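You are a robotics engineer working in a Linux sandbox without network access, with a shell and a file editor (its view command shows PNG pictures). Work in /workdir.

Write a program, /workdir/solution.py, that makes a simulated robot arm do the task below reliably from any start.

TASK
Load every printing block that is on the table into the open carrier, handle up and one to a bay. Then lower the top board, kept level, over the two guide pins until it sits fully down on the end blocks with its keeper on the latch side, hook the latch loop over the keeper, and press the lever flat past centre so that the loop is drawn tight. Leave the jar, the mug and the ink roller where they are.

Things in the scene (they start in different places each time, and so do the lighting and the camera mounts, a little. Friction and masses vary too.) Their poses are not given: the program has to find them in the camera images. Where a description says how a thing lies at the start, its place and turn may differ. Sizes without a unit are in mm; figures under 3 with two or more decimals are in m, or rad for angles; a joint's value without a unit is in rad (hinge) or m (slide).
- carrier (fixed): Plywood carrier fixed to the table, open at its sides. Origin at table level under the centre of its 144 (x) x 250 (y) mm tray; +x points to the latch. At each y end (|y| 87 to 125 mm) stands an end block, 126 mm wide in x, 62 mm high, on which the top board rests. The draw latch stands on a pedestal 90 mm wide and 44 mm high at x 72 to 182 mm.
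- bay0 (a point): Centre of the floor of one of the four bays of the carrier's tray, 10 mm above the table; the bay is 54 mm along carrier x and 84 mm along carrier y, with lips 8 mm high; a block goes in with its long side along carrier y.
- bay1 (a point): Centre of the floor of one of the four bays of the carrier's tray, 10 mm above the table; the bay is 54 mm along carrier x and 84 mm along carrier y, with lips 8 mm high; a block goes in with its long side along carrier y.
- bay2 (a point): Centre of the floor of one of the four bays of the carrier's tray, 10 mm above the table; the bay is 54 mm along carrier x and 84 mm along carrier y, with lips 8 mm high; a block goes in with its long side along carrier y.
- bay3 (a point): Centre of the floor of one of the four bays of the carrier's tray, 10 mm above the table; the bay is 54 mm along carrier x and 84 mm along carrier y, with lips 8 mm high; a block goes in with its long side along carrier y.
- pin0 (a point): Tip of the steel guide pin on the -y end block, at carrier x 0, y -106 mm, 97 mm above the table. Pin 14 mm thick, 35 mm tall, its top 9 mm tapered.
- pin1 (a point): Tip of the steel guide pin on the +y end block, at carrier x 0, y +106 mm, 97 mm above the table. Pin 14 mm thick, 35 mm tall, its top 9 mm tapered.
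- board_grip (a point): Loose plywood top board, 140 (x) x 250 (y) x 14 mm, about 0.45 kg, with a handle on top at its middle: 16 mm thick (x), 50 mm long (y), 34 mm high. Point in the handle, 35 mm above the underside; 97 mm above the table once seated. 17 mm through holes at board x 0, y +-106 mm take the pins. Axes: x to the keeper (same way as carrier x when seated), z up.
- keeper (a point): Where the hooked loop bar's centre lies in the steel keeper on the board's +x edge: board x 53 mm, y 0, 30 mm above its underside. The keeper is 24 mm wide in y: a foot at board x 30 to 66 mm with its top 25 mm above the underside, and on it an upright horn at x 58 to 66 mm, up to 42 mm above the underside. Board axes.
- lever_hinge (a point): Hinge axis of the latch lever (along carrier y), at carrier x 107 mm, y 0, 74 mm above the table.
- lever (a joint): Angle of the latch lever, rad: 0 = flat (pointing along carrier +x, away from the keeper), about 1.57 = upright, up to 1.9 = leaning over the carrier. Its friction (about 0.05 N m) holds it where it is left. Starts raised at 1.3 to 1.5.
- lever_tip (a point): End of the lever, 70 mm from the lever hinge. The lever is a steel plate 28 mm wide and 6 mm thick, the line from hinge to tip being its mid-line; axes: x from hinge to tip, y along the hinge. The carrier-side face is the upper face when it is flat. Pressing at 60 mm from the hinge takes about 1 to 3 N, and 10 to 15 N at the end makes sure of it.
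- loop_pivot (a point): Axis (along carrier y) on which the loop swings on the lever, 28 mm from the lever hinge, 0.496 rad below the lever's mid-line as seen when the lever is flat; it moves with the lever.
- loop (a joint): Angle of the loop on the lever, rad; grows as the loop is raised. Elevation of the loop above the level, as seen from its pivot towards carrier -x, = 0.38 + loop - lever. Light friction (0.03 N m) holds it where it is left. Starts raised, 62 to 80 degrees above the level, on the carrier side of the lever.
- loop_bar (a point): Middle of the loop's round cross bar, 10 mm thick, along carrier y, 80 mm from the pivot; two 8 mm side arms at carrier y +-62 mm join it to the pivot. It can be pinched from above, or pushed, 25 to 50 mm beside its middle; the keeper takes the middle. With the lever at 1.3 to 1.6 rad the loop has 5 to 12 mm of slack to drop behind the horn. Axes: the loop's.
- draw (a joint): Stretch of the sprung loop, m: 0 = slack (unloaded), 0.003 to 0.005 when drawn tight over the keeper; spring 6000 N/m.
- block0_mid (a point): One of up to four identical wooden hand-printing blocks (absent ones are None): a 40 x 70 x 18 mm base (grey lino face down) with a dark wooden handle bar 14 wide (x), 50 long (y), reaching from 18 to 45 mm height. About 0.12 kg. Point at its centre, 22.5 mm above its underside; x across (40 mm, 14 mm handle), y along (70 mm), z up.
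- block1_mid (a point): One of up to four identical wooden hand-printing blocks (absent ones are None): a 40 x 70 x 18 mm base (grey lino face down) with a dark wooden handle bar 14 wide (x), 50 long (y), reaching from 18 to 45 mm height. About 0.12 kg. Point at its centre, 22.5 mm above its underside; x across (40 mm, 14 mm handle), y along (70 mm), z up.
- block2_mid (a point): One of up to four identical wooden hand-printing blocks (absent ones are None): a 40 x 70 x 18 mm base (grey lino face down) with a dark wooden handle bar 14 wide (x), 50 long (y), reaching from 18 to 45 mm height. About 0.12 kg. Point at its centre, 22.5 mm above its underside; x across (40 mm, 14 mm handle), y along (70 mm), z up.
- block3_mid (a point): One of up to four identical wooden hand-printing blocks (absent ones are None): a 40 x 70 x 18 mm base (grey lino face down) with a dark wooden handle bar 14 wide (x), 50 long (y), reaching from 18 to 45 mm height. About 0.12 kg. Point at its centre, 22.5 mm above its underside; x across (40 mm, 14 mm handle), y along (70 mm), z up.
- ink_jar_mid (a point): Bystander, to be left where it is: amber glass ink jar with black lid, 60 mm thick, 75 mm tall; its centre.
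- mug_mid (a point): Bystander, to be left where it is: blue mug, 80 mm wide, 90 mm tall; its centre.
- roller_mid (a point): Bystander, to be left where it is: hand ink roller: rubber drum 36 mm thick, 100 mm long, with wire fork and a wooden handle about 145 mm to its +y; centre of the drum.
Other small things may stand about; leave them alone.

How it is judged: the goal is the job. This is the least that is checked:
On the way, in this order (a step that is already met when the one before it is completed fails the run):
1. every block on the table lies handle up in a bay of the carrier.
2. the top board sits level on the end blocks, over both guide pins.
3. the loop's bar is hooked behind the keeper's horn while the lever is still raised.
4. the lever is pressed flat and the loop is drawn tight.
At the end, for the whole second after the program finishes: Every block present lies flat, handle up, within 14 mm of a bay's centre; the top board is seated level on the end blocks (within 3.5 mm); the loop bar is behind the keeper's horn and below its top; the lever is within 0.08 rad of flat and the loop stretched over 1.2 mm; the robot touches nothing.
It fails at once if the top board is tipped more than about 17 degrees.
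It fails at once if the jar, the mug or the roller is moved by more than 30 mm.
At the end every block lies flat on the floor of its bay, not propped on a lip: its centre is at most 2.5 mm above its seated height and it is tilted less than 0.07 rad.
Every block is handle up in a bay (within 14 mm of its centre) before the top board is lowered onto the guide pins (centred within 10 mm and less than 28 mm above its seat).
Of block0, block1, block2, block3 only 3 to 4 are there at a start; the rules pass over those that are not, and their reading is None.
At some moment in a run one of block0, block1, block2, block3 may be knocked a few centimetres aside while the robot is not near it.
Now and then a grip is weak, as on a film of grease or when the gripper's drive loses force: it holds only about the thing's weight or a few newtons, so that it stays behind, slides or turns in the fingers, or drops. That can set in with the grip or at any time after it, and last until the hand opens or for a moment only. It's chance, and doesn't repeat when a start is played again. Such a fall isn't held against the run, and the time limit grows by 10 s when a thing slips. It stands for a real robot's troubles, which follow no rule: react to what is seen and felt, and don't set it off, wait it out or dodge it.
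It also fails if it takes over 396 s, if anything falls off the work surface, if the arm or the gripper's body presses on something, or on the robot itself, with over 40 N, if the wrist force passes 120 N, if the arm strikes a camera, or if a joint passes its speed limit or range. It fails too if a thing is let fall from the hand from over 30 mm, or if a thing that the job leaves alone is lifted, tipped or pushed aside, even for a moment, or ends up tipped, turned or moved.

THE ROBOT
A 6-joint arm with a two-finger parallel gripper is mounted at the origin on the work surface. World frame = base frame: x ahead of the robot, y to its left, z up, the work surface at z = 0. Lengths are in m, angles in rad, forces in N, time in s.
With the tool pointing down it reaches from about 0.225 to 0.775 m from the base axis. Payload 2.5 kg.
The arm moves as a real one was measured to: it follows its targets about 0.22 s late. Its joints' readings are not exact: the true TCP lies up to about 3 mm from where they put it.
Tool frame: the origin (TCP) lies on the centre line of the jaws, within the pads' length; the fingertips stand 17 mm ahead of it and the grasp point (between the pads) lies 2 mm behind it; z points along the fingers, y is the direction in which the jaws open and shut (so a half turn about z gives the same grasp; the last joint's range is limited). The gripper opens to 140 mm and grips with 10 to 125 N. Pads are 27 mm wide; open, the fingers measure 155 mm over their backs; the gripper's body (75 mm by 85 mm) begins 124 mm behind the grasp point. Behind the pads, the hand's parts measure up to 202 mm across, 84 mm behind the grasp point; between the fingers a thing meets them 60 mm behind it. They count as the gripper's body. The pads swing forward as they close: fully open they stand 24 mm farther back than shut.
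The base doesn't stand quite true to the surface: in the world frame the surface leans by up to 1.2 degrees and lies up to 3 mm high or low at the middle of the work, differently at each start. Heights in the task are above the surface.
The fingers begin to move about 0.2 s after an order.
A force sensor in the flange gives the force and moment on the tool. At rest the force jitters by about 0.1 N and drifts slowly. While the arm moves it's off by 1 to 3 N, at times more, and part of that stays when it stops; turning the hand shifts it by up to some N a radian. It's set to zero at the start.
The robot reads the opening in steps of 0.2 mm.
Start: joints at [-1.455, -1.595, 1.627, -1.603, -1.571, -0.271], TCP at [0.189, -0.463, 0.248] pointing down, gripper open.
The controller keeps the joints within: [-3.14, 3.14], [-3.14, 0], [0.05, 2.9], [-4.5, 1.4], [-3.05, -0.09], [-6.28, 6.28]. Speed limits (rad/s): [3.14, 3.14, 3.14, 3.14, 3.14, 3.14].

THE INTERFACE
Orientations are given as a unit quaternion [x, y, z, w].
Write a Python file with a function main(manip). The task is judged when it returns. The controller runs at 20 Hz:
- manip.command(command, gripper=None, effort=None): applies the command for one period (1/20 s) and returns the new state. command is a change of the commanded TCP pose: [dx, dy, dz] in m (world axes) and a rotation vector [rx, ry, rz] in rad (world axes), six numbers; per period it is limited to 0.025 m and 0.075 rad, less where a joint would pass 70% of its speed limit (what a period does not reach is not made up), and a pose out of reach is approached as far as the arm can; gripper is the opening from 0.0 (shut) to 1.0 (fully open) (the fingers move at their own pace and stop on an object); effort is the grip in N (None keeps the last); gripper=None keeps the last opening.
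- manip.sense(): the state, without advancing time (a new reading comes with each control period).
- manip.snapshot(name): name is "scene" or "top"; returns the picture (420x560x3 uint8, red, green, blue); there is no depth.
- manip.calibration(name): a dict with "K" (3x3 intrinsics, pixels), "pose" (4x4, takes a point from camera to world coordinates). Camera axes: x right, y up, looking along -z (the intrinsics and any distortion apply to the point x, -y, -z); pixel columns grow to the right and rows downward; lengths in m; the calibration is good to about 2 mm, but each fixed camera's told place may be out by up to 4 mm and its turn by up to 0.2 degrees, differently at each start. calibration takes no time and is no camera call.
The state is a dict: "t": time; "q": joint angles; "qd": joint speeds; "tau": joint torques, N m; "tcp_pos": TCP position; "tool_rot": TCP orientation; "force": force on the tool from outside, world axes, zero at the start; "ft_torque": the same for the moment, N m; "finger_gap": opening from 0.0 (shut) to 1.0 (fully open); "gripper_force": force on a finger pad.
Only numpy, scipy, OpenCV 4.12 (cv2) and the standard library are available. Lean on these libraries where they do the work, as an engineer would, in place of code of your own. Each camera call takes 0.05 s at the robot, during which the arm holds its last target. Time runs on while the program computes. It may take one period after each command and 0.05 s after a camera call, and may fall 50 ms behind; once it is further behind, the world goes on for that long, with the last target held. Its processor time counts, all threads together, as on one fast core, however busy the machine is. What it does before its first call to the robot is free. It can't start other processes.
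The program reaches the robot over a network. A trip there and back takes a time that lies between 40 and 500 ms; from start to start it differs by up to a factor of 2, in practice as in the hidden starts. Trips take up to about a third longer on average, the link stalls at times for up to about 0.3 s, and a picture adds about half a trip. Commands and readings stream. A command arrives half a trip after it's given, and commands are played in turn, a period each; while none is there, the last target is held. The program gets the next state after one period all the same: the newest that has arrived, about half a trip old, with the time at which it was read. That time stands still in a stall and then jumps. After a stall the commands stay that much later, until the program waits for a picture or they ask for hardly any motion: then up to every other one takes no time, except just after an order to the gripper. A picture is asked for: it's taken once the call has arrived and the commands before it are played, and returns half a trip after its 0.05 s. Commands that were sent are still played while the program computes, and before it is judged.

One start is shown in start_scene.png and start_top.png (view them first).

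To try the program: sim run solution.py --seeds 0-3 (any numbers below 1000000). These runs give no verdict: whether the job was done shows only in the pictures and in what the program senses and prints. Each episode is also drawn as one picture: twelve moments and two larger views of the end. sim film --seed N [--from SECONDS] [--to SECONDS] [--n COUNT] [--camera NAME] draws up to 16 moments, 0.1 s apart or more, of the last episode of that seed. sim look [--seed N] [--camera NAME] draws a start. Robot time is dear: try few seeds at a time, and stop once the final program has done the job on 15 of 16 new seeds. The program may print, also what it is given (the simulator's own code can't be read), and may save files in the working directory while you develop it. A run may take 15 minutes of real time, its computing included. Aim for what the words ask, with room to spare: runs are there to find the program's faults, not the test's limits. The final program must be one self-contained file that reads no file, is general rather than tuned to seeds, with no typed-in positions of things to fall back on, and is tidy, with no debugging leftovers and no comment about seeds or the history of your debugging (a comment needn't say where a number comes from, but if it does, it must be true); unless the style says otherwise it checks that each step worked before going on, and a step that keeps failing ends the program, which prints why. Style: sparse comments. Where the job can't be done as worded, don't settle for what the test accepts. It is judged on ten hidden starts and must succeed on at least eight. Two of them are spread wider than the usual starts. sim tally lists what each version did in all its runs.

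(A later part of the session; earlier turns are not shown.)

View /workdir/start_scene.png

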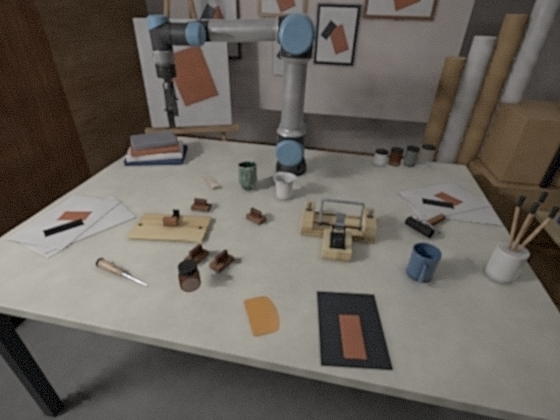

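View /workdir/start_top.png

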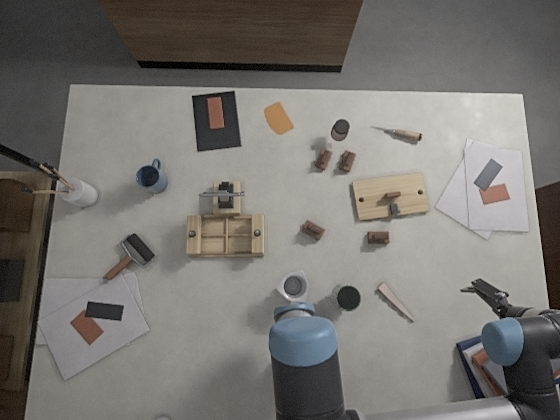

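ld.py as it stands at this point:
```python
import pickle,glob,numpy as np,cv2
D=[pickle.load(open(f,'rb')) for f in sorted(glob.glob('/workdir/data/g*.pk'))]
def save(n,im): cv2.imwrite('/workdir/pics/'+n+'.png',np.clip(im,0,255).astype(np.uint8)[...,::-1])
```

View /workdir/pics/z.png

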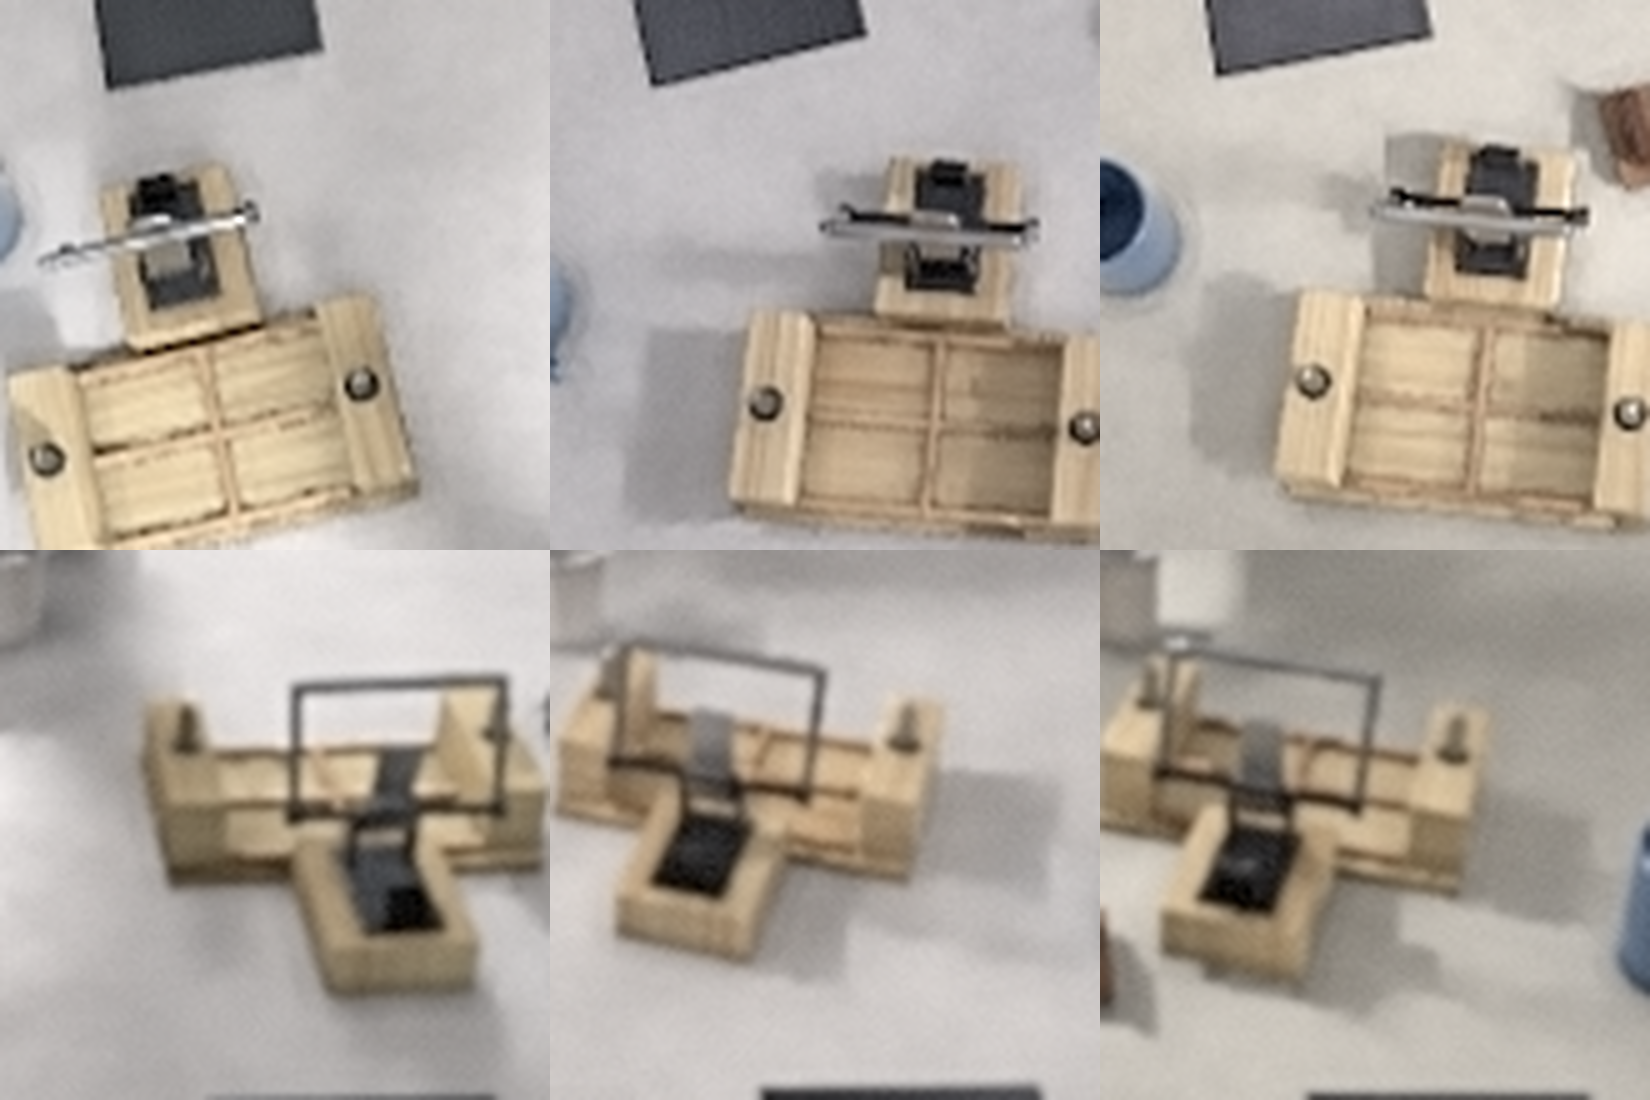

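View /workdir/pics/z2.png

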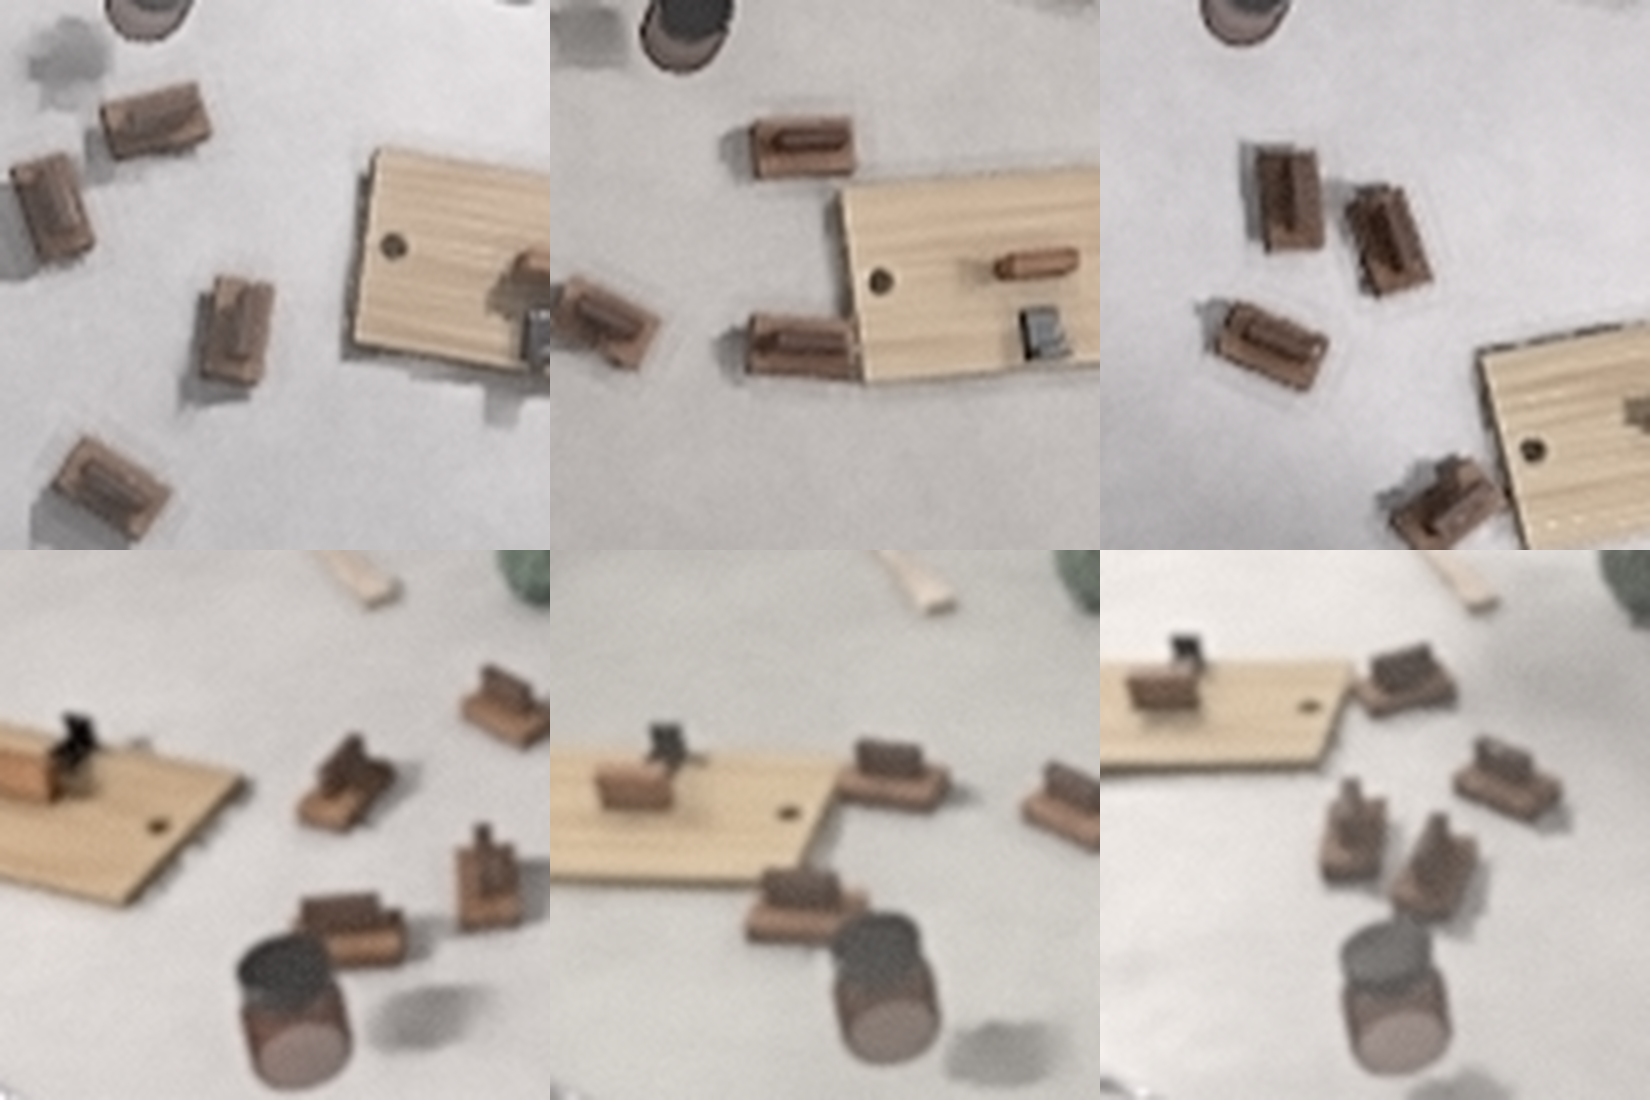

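```bash
cd /workdir; python3 -c "
from ld import *
rows=[]
for i in (1,7,10,14):
  im=np.mean(D[i]['top'],0).astype(np.float32)
  w=np.median(im[120:300,120:450].reshape(-1,3),0); print(w)
  im=im[95:330,70:530]/w
  R,G,B=im.transpose(2,0,1)
  s=im.mean(2)+.05
  warm=(R-B)/s; red=((R-G)-.6*(G-B))/s
  rows.append(np.hstack([im*170,np.dstack([warm*400+30]*3),np.dstack([red*900+30]*3),np.dstack([(G-B)*900+30]*3)]))
save('z',np.vstack(rows))
np.set_printoptions(precision=2,suppress=True,linewidth=200)
im=np.mean(D[10]['top'],0);w=np.median(im[120:300,120:450].reshape(-1,3),0)
print((im/w)[208:220,358]); print((im/w)[212,345:375].T)
"
```

View /workdir/pics/z.png

```text
[161.5  157.25 154.  ]
[143.66667 139.66667 140.33333]
[139.33333 134.      130.33333]
[137.66667 134.66667 135.33333]
[[0.61 0.51 0.46]
 [0.53 0.43 0.39]
 [0.57 0.48 0.44]
 [0.53 0.45 0.41]
 [0.47 0.37 0.34]
 [0.46 0.36 0.31]
 [0.56 0.45 0.4 ]
 [0.62 0.51 0.46]
 [0.62 0.52 0.47]
 [0.54 0.45 0.42]
 [0.77 0.72 0.7 ]
 [0.95 0.93 0.93]]
[[0.71 0.67 0.62 0.63 0.58 0.51 0.42 0.37 0.32 0.36 0.37 0.43 0.47 0.47 0.48 0.48 0.47 0.46 0.48 0.47 0.46 0.5  0.49 0.48 0.53 0.66 0.82 0.87 0.92 1.04]
 [0.71 0.68 0.61 0.62 0.55 0.47 0.36 0.28 0.23 0.26 0.28 0.33 0.38 0.37 0.39 0.39 0.38 0.37 0.39 0.38 0.37 0.4  0.39 0.38 0.43 0.56 0.74 0.79 0.84 0.96]
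 [0.72 0.68 0.62 0.62 0.54 0.45 0.32 0.24 0.18 0.22 0.23 0.29 0.34 0.34 0.36 0.36 0.35 0.34 0.36 0.35 0.33 0.37 0.36 0.34 0.38 0.52 0.69 0.73 0.76 0.87]]
```

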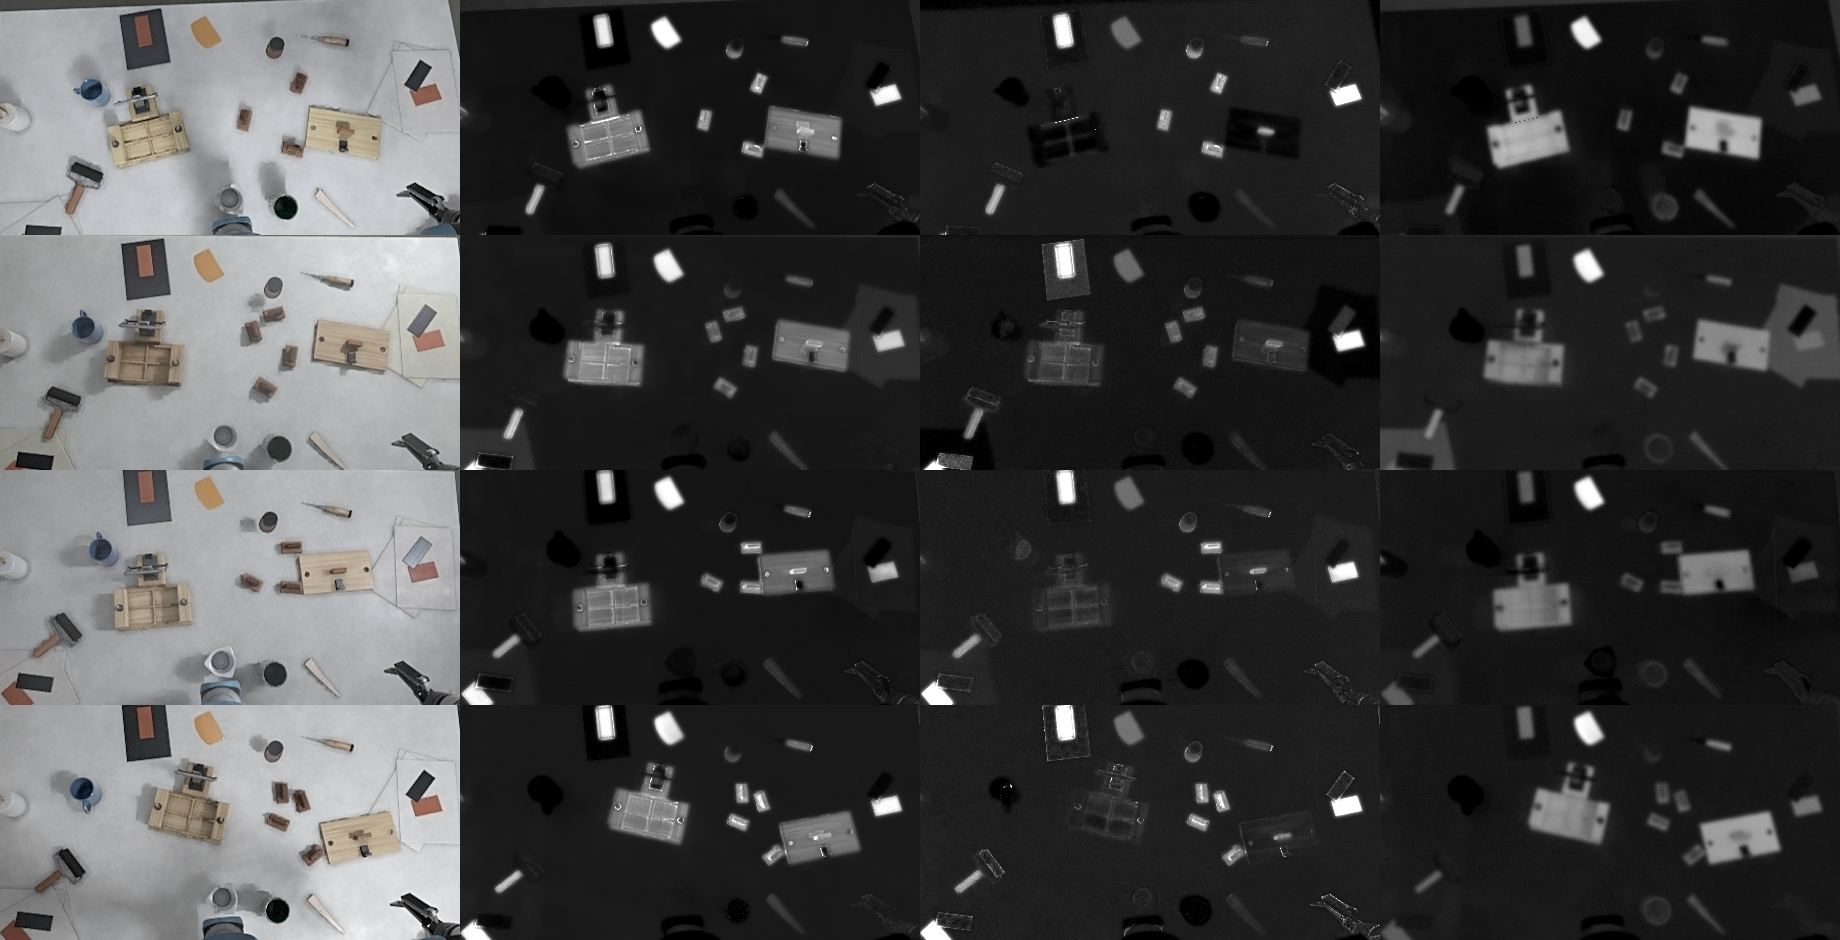

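```bash
cd /workdir; cat > vis.py <<'E'
import itertools

import cv2
import numpy as np
from scipy.optimize import least_squares
from scipy.spatial.transform import Rotation

cv2.setNumThreads(1)

# All lengths are in mm. A solid is a list of boxes (x0, x1, y0, y1, z0, z1), lowest first.
CARRIER = [(-72, 72, -125, 125, 0, 10), (-63, 63, -125, -87, 10, 62), (-63, 63, 87, 125, 10, 62),
           (72, 182, -45, 45, 0, 44), (92, 178, -22, 22, 44, 48),
           (-8, 8, -114, -98, 62, 80), (-8, 8, 98, 114, 62, 80)]
BOARD = [(-70, 70, -125, 125, 0, 14), (-7, 7, -113, -99, 14, 14), (-7, 7, 99, 113, 14, 14),
         (30, 66, -12, 12, 14, 25), (58, 66, -12, 12, 25, 42), (-8, 8, -25, 25, 14, 48)]
BLOCK = [(-20, 20, -35, 35, 0, 18), (-7, 7, -25, 25, 18, 45)]
FACES = [(0, 1, 3, 2), (4, 6, 7, 5), (0, 4, 5, 1), (2, 3, 7, 6), (0, 2, 6, 4), (1, 5, 7, 3)]
NORMALS = np.array([(-1, 0, 0), (1, 0, 0), (0, -1, 0), (0, 1, 0), (0, 0, -1), (0, 0, 1)])
MAP_ORIGIN, MAP_SIZE, MAP_STEP = np.array([60., -800.]), (540, 270), 3.0


def pose(x=0., y=0., z=0., yaw=0.):
    T = np.eye(4)
    T[:3, :3] = Rotation.from_euler('z', yaw).as_matrix()
    T[:3, 3] = x, y, z
    return T


def apply(T, p):
    return np.asarray(p, float) @ T[:3, :3].T + T[:3, 3]


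def yaw_of(T):
    return np.arctan2(T[1, 0], T[0, 0])


def corners(box):
    return np.array(list(itertools.product(box[0:2], box[2:4], box[4:6])), float)


class View:
    """A picture, scaled so that the table is white, with its camera's pose in the table frame."""

    def __init__(self, picture, K, camera):
        self.eye = camera[:3, 3]
        self.P = K @ np.diag([1, -1, -1]) @ np.linalg.inv(camera)[:3]
        picture = picture.astype(np.float32)
        picture /= np.median(self.plan(picture, 0)[80:220, 130:400].reshape(-1, 3), axis=0)
        r, g, b = cv2.split(picture)
        self.grey = (r + g + b) / 3
        self.channels = np.dstack([r - b, 2 * (r - g), 0.15 * self.grey])
        self.plywood = np.clip((g - b - 0.05) / 0.05, 0, 1)
        warm = (r - b) / (self.grey + 0.05)
        self.darkwood = np.clip((warm - 0.06) / 0.08, 0, 1) * np.clip((0.85 - self.grey) / 0.15, 0, 1)

    def project(self, p):
        u = p @ self.P[:, :3].T + self.P[:, 3]
        return u[..., :2] / u[..., 2:]

    def plan(self, picture, z):
        """The picture as a map of the plane at height z; rows run along x, columns along y."""
        H = self.P @ [[0, MAP_STEP, MAP_ORIGIN[0]], [MAP_STEP, 0, MAP_ORIGIN[1]], [0, 0, z], [0, 0, 1]]
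        return cv2.warpPerspective(picture, H, MAP_SIZE, flags=cv2.INTER_LINEAR | cv2.WARP_INVERSE_MAP)

    def window(self, solid, T, margin):
        uv = self.project(apply(T, np.vstack([corners(b) for b in solid])))
        size = np.array(self.grey.shape[::-1])
        lo = np.clip(uv.min(0) - margin, 0, size - 8).astype(int)
        return lo, np.clip(uv.max(0) + margin + 1, lo + 8, size).astype(int)

    def draw(self, things, lo, hi, fine=4):
        """Number the visible faces of (solid, pose) pairs in a window; 0 is the background."""
        labels = np.zeros((hi - lo)[::-1] * fine, np.uint8)
        n = 0
        for solid, T in things:
            for box in solid:
                points = apply(T, corners(box))
                uv = np.round(((self.project(points) - lo + 0.5) * fine - 0.5) * 16).astype(np.int32)
                for face, normal in zip(FACES, NORMALS @ T[:3, :3].T):
                    n += 1
                    if normal @ (self.eye - points[face[0]]) > 0:
                        cv2.fillConvexPoly(labels, uv[list(face)], n, shift=4)
        return labels

    def residual(self, things, lo, hi, fine=4):
        """What is left of the picture once every face is given its best flat colour."""
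        labels = self.draw(things, lo, hi, fine)
        seen = np.flatnonzero(np.bincount(labels.ravel()))
        cover = [cv2.GaussianBlur(cv2.resize((labels == n).astype(np.float32), tuple(hi - lo),
                                             interpolation=cv2.INTER_AREA), (0, 0), 0.9).ravel() for n in seen]
        A = np.array(cover, float).T
        y = self.channels[lo[1]:hi[1], lo[0]:hi[0]].reshape(-1, 3)
        return (A @ np.linalg.solve(A.T @ A + 1e-3 * np.eye(len(seen)), A.T @ y) - y).ravel()

    def refine(self, solid, T, behind=()):
        """Slide and turn a solid on its level until it matches the picture best."""
        lo, hi = self.window(solid, T, 5)
        arm = np.abs(np.array(solid)[:, :4]).max()

        def moved(v):
            M = pose(yaw=v[2] / arm) @ T
            M[:3, 3] = T[:3, 3] + [v[0], v[1], 0]
            return M

        def error(v):
            return self.residual([*behind, (solid, moved(v))], lo, hi)

        def slope(v):
            return np.array([(error(v + d) - error(v - d)) / 2 for d in np.eye(3)]).T

        fit = least_squares(error, np.zeros(3), slope, loss='soft_l1', f_scale=0.02, x_scale=4, ftol=2e-3, max_nfev=7)
        return moved(fit.x), fit.cost

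    def search(self, feature, z, rects, yaws, rim):
        """Best match and its yaw, at each map cell, of a footprint made of weighted rectangles."""
        plan = self.plan(feature, z)
        half = int((max(np.hypot(max(-r[0], r[1]), max(-r[2], r[3])) for r, _ in rects) + rim) / MAP_STEP) + 1
        gx, gy = np.mgrid[-half:half + 1, -half:half + 1] * MAP_STEP
        scores = []
        for yaw in yaws:
            x, y = gx * np.cos(yaw) + gy * np.sin(yaw), gy * np.cos(yaw) - gx * np.sin(yaw)
            kernel = np.zeros(x.shape, np.float32)
            for grow in rim, 0:
                for r, weight in rects:
                    inside = (x > r[0] - grow) & (x < r[1] + grow) & (y > r[2] - grow) & (y < r[3] + grow)
                    kernel[inside] = -1 if grow else weight
            scores.append(cv2.filter2D(plan, -1, kernel / kernel[kernel > 0].sum(), borderType=cv2.BORDER_CONSTANT))
        return np.max(scores, 0), np.asarray(yaws)[np.argmax(scores, 0)]


def peak(score, yaw):
    cell = np.unravel_index(np.argmax(score), score.shape)
    return pose(*(MAP_ORIGIN + MAP_STEP * np.array(cell)), 0, yaw[cell]), score[cell]


def map_cells():
    return np.dstack(np.mgrid[:MAP_SIZE[1], :MAP_SIZE[0]]) * MAP_STEP + MAP_ORIGIN


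def find_carrier(view):
    rects = [((-70, 70, -127, 127), 1), ((70, 182, -45, 45), 1), ((95, 175, -20, 20), 0)]
    T, score = peak(*view.search(view.plywood, 40, rects, np.radians(np.arange(0, 360, 6)), 25))
    return view.refine(CARRIER, T)[0], score


def find_board(view, carrier):
    score, yaw = view.search(view.plywood, 14, [(BOARD[0][:4], 1)], np.radians(np.arange(0, 180, 5)), 20)
    score[np.linalg.norm(map_cells() - carrier[:2, 3], axis=2) < 130] = -1
    T, score = peak(score, yaw)
    return min((view.refine(BOARD, T @ pose(yaw=turn)) for turn in (0, np.pi)), key=lambda f: f[1])[0], score


def find_blocks(view, carrier, board):
    wood = view.darkwood.copy()
    wood[view.draw([(CARRIER, carrier), (BOARD, board)], np.zeros(2, int), np.array(wood.shape[::-1]), 1) > 0] = 0
    score, yaw = view.search(wood, 18, [((-21, 21, -36, 36), 1)], np.radians(np.arange(0, 180, 10)), 9)
    cells = map_cells()
    out = []
    while True:
        T, s = peak(score, yaw)
        if s < 0.3:
            return out
        score[np.linalg.norm(cells - T[:2, 3], axis=2) < 38] = 0
        out.append((view.refine(BLOCK, T, [(BOARD, board)])[0], s))
E
cat > t1.py <<'E'
from ld import *
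from vis import *
import time
np.set_printoptions(precision=1,suppress=True,linewidth=200)
def V(d,c):
    cam=d['cal_'+c]['pose'].copy();cam[:3,3]*=1000
    return View(np.mean(d[c][:2],0),d['cal_'+c]['K'],cam)
def f(T): return np.r_[T[:2,3],np.degrees(yaw_of(T))]
def overlay(v,im,things,lo=np.array([150,130]),hi=np.array([500,290]),s=3):
    L=v.draw(things,lo,hi,s); o=cv2.resize(im[lo[1]:hi[1],lo[0]:hi[0]].astype(np.float32),None,fx=s,fy=s,interpolation=cv2.INTER_CUBIC)*1.2
    e=(L!=np.roll(L,1,0))|(L!=np.roll(L,1,1)); o[e]=o[e]*.4+np.array([0,255,0])*.6; return o
if __name__=='__main__':
  ims=[]
  for i,d in enumerate(D):
    t=time.process_time();v=V(d,'top');C,sc=find_carrier(v);B,sb=find_board(v,C);t1=time.process_time();bl=find_blocks(v,C,B)
    print(i,f(C),'%.2f'%sc,f(B),'%.2f'%sb,'t %.1f %.1f'%(t1-t,time.process_time()-t1))
    s=V(d,'scene');print('   scene-top',f(s.refine(CARRIER,C)[0])-f(C),f(s.refine(BOARD,B)[0])-f(B))
    print('   ',*['%s %.2f'%(f(T).round(),s) for T,s in bl])
    ims.append(overlay(v,d['top'][0],[(CARRIER,C),(BOARD,B)]+[(BLOCK,T) for T,_ in bl]))
  save('z',np.vstack([np.hstack([ims[a],ims[b]]) for a,b in((0,1),(7,8),(10,14))]))
E
OMP_NUM_THREADS=1 OPENBLAS_NUM_THREADS=1 python3 t1.py
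```

View /workdir/pics/z.png

```text
0 [536.5 258.2  -6.7] 0.81 [ 475.4 -272.6 -172.2] 0.88 t 1.1 0.7
   scene-top [-19.4  -0.9   0.5] [-9.6 -1.9  0.3]
    [ 602. -119.   80.] 0.90 [458.  37.  50.] 0.88 [ 607. -223.    0.] 0.84 [ 446. -103.  149.] 0.80 [311. 542.  69.] 0.72 [854. 296. -11.] 0.70 [139. 698.  44.] 0.64 [110. 675.  53.] 0.62 [296. 547.  69.] 0.58 [ 438. -127.  169.] 0.32 [ 793. -397.  -15.] 0.32 [442.  51.  49.] 0.31 [837. 294.   8.] 0.31 [ 629. -124.   80.] 0.31 [476.  16.  40.] 0.30
1 [460.8 286.5  11.3] 0.87 [ 456.  -380.7  168.4] 0.92 t 1.1 0.7
   scene-top [ 8.1 -7.2 -0.5] [ 9.7 -3.  -0.8]
    [ 636. -243.   63.] 0.89 [ 404. -202.  162.] 0.87 [513. -44.  73.] 0.86 [851. 309.  99.] 0.68 [127. 700.  59.] 0.64 [270. 535.  65.] 0.63 [826.  75.  26.] 0.63 [104. 679.  63.] 0.62 [850.  91.  -5.] 0.61 [ 570. -671.   96.] 0.60 [ 577. -698.  105.] 0.60 [256. 540.  67.] 0.51 [ 788. -391.  -10.] 0.49 [ 753. -164.   -2.] 0.48 [ 788. -378.  -12.] 0.32 [ 616. -236.   65.] 0.30
2 [459.4 181.5 -10.4] 0.87 [ 492.5 -488.5 -175.7] 0.91 t 1.0 0.7
   scene-top [-4.6  2.3  0.7] [12.1 14.9  0.2]
    [ 419. -182.  103.] 0.86 [ 525. -165.   15.] 0.86 [ 578. -274.   69.] 0.85 [ 354. -286.   73.] 0.85 [232. 550.  86.] 0.75 [852. 296.  -7.] 0.70 [211. 550.  82.] 0.67 [ 584. -703.  106.] 0.67 [111. 670.  51.] 0.65 [140. 696.  49.] 0.65 [ 576. -675.   97.] 0.63 [ 798. -398.  -10.] 0.51 [835.  66.  25.] 0.48 [851.  75. -26.] 0.47 [714. -62.  -6.] 0.41 [591. 816. 104.] 0.35 [ 797. -404.   -9.] 0.35 [114. 688. 138.] 0.32 [ 598. -283.   70.] 0.31 [ 520. -144.   17.] 0.30
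3 [430.6 203.4   1.6] 0.83 [ 466.6 -477.6  170.2] 0.83 t 1.0 0.7
   scene-top [4.7 1.5 0.9] [11.6  7.8 -0.5]
    [ 557. -136.  171.] 0.89 [ 550. -244.   28.] 0.87 [ 650. -232.   68.] 0.85 [852. 293. -12.] 0.71 [289. 541.  67.] 0.67 [137. 685.  47.] 0.64 [ 580. -710.  105.] 0.63 [109. 663.  61.] 0.61 [ 573. -681.  101.] 0.59 [275. 546.  66.] 0.51 [ 796. -401.  -11.] 0.43 [831. 290.   3.] 0.40 [ 750. -173.   -2.] 0.35 [587. 821. 134.] 0.32 [ 674. -241.   70.] 0.32 [ 563. -270.   26.] 0.30
4 [471.4 295.9  -5.8] 0.82 [ 480.9 -445.1 -167.1] 0.90 t 1.1 0.5
   scene-top [-0.3 -0.7  0.1] [16.5  0.9  0.6]
    [448.  15.  60.] 0.88 [667. -44.  69.] 0.87 [571. -97.   1.] 0.85 [849. 295.  -3.] 0.69 [282. 569.  84.] 0.68 [136. 697.  43.] 0.64 [106. 672.  57.] 0.62 [302. 565.  89.] 0.59 [832. 292.   4.] 0.48 [592. 816. 128.] 0.40 [648. -37.  71.] 0.31
5 [487.5 199.7 -10.6] 0.88 [ 489.9 -415.1 -178.6] 0.91 t 1.0 0.7
   scene-top [-5.4  1.3  0.1] [-5.7 -3.9 -0.6]
    [528. -70. 108.] 0.88 [612.  -8. 130.] 0.86 [ 414. -191.   23.] 0.86 [ 681. -213.  143.] 0.84 [852. 292. -13.] 0.70 [136. 694.  43.] 0.64 [ 576. -713.  104.] 0.64 [271. 602.  46.] 0.64 [105. 671.  47.] 0.62 [ 569. -682.   97.] 0.60 [833. 289.  -4.] 0.56 [262. 612.  47.] 0.55 [737. -68.   3.] 0.37 [ 405. -170.   24.] 0.32 [633.   9. 131.] 0.32 [851.  78. -17.] 0.31 [ 424. -217.   19.] 0.30
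6 [496.9 189.4   2.4] 0.80 [ 527.9 -411.2  177. ] 0.84 t 1.1 0.6
   scene-top [-6.4  2.3  0.9] [7.  6.3 0.8]
    [ 665. -203.   95.] 0.88 [ 570. -225.   10.] 0.88 [475. -80. 122.] 0.87 [642. -95.  18.] 0.87 [856. 303. 102.] 0.71 [132. 691.  47.] 0.66 [281. 576.  45.] 0.62 [106. 666.  25.] 0.62 [271. 587.  44.] 0.51 [584. 819. 113.] 0.43 [855.  78. -19.] 0.39 [831.  64.  23.] 0.39 [ 792. -397.  -13.] 0.38 [ 567. -206.   10.] 0.31 [457. -90. 118.] 0.30
7 [ 562.7 -423.9  171.5] 0.68 [493.  286.9  -1.8] 0.71 t 1.1 0.7
   scene-top [ 7.7 -3.9 -1.7] [ 0.5 -4.1  0.8]
    [ 522. -217.   80.] 0.87 [ 671. -162.   13.] 0.87 [608. -91. 107.] 0.86 [ 414. -129.  147.] 0.84 [851. 294. -12.] 0.72 [272. 581.  70.] 0.71 [290. 575.  72.] 0.65 [105. 668.  30.] 0.64 [132. 694.  48.] 0.62 [832. 293.   1.] 0.55 [584. 279.   1.] 0.53 [572. 803.  93.] 0.47 [581. 253.  29.] 0.47 [ 575. -684.   92.] 0.43 [645. 239.  92.] 0.41 [ 580. -698.   14.] 0.40 [645. 306.  83.] 0.35 [105. 684. 139.] 0.31 [231. 597.  67.] 0.30
8 [440.2 214.6   7.2] 0.73 [ 444.7 -466.8  179.7] 0.77 t 1.0 0.7
   scene-top [ 3.6  1.6 -0.2] [ 4.5  3.2 -1.7]
    [ 645. -141.   19.] 0.90 [461.  19.  57.] 0.85 [ 502. -136.   92.] 0.85 [ 407. -298.    7.] 0.83 [851. 292. -13.] 0.72 [217. 556.  84.] 0.71 [137. 692.  47.] 0.66 [239. 555.  86.] 0.66 [109. 669.  58.] 0.64 [832. 290.   1.] 0.46 [ 791. -399.  -14.] 0.40 [831.  64.  21.] 0.40 [846.  79. 122.] 0.39 [585. 816. 111.] 0.37 [ 409. -313.    5.] 0.35 [482.   6.  55.] 0.34 [ 638. -124.   22.] 0.30
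9 [472.1 178.5  -8.3] 0.79 [ 456.3 -441.5  169.2] 0.88 t 1.0 0.5
   scene-top [-4.8  2.1  0.1] [-7.8  2.6 -1.4]
    [663.  59. 104.] 0.88 [ 419. -144.  162.] 0.88 [ 676. -202.   10.] 0.87 [ 408. -271.   79.] 0.82 [858. 302.  98.] 0.70 [297. 557.  76.] 0.64 [113. 669.  57.] 0.62 [142. 693.  48.] 0.62 [ 585. -710.  105.] 0.58 [ 579. -682.  100.] 0.57 [275. 558.  80.] 0.53 [767. -99.  -1.] 0.32 [ 425. -126.  161.] 0.30
10 [430.8 249.5   6.3] 0.75 [ 568.7 -383.4 -174.2] 0.85 t 1.0 0.6
   scene-top [-2.2  2.3  0.8] [8.6 6.6 0.3]
    [524. -89. 153.] 0.85 [ 653. -229.    4.] 0.84 [ 512. -225.   -2.] 0.83 [856. 300.  97.] 0.71 [287. 602.  44.] 0.68 [136. 698.  47.] 0.65 [106. 672.  38.] 0.64 [ 581. -695.   15.] 0.61 [278. 612.  43.] 0.59 [ 569. -675.   99.] 0.46 [ 788. -396.  -15.] 0.37 [585. 814. 113.] 0.35 [ 652. -209.    5.] 0.31
11 [437.8 267.3 -11.8] 0.82 [ 438.8 -440.4 -176.5] 0.86 t 1.0 0.7
   scene-top [ 6.8 -0.4  0.2] [ 2.2 -1.6 -1.1]
    [410. -76. 111.] 0.87 [ 411. -234.    9.] 0.87 [ 599. -278.   86.] 0.83 [ 519. -186.   87.] 0.82 [851. 295. -14.] 0.69 [326. 563.  34.] 0.68 [ 578. -712.  107.] 0.64 [102. 660.  36.] 0.64 [131. 685.  47.] 0.63 [ 570. -680.  104.] 0.61 [832. 292.  -9.] 0.60 [319. 575.  33.] 0.53 [ 743. -178.   -3.] 0.45 [825.  65.  23.] 0.40 [850.  80.  -4.] 0.39 [ 408. -214.    8.] 0.33 [438. -66. 112.] 0.31 [ 497. -183.   82.] 0.30
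12 [422.5 279.1  -7.8] 0.82 [ 484.8 -446.  -170.7] 0.91 t 1.2 0.7
   scene-top [ 9.5 -0.7 -0.1] [-0.6 -2.4 -1.2]
    [411. -95.  82.] 0.88 [448.  -9. 133.] 0.88 [592.  22. 122.] 0.87 [ 660. -213.   81.] 0.87 [855. 305.  96.] 0.71 [139. 689.  47.] 0.61 [111. 668.  70.] 0.60 [265. 529.  67.] 0.58 [ 581. -710.  106.] 0.56 [ 574. -683.   97.] 0.55 [ 734. -113.   -5.] 0.49 [250. 534.  69.] 0.44 [847.  64. 123.] 0.37 [853.  78.  -2.] 0.35 [615.  37. 124.] 0.32 [ 640. -211.   81.] 0.32 [469.  11. 137.] 0.31 [584. 807. 134.] 0.30
13 [486.5 220.4  -6.1] 0.76 [ 492.8 -407.9 -167.2] 0.84 t 1.0 0.5
   scene-top [-3.5 -1.1  0.6] [-0.5  3.5  0.3]
    [494. -87. 149.] 0.87 [ 638. -264.  120.] 0.86 [627. -30.  56.] 0.84 [858. 304.  98.] 0.69 [107. 672.  53.] 0.66 [134. 697.  53.] 0.63 [351. 537.  55.] 0.60 [ 577. -677.  105.] 0.59 [ 582. -708.  102.] 0.58 [337. 546.  56.] 0.50 [650. -44.  58.] 0.30
14 [522.5 135.4 -11.3] 0.82 [ 464.3 -453.3 -168.2] 0.90 t 1.1 0.7
   scene-top [ 3.1 -1.1  0.3] [-0.1  1.4 -0.7]
    [ 510. -171.  158.] 0.87 [ 613. -187.   95.] 0.87 [ 586. -254.  106.] 0.86 [ 399. -292.   38.] 0.84 [852. 299. -14.] 0.71 [133. 690.  45.] 0.64 [104. 667.  66.] 0.63 [291. 589.  42.] 0.62 [ 575. -680.  103.] 0.61 [830. 300.   5.] 0.59 [ 582. -710.  106.] 0.58 [281. 601.  40.] 0.50 [ 408. -308.   32.] 0.33 [ 518. -152.  158.] 0.32 [ 384. -274.   33.] 0.31
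15 [424.4 308.  -11.5] 0.79 [ 539.2 -458.2 -167.5] 0.89 t 1.1 0.6
   scene-top [ 4.2 -0.5 -0. ] [18.9  9.   0.6]
    [ 498. -266.  144.] 0.86 [ 611. -139.  157.] 0.86 [444. -32. 123.] 0.86 [851. 298.  -9.] 0.69 [286. 574.  68.] 0.64 [133. 697.  46.] 0.63 [106. 673.  27.] 0.61 [272. 579.  69.] 0.53 [832. 295.   1.] 0.50 [ 571. -672.   89.] 0.47 [ 577. -697.  108.] 0.46 [ 481. -288.  141.] 0.31 [463. -17. 132.] 0.31
```

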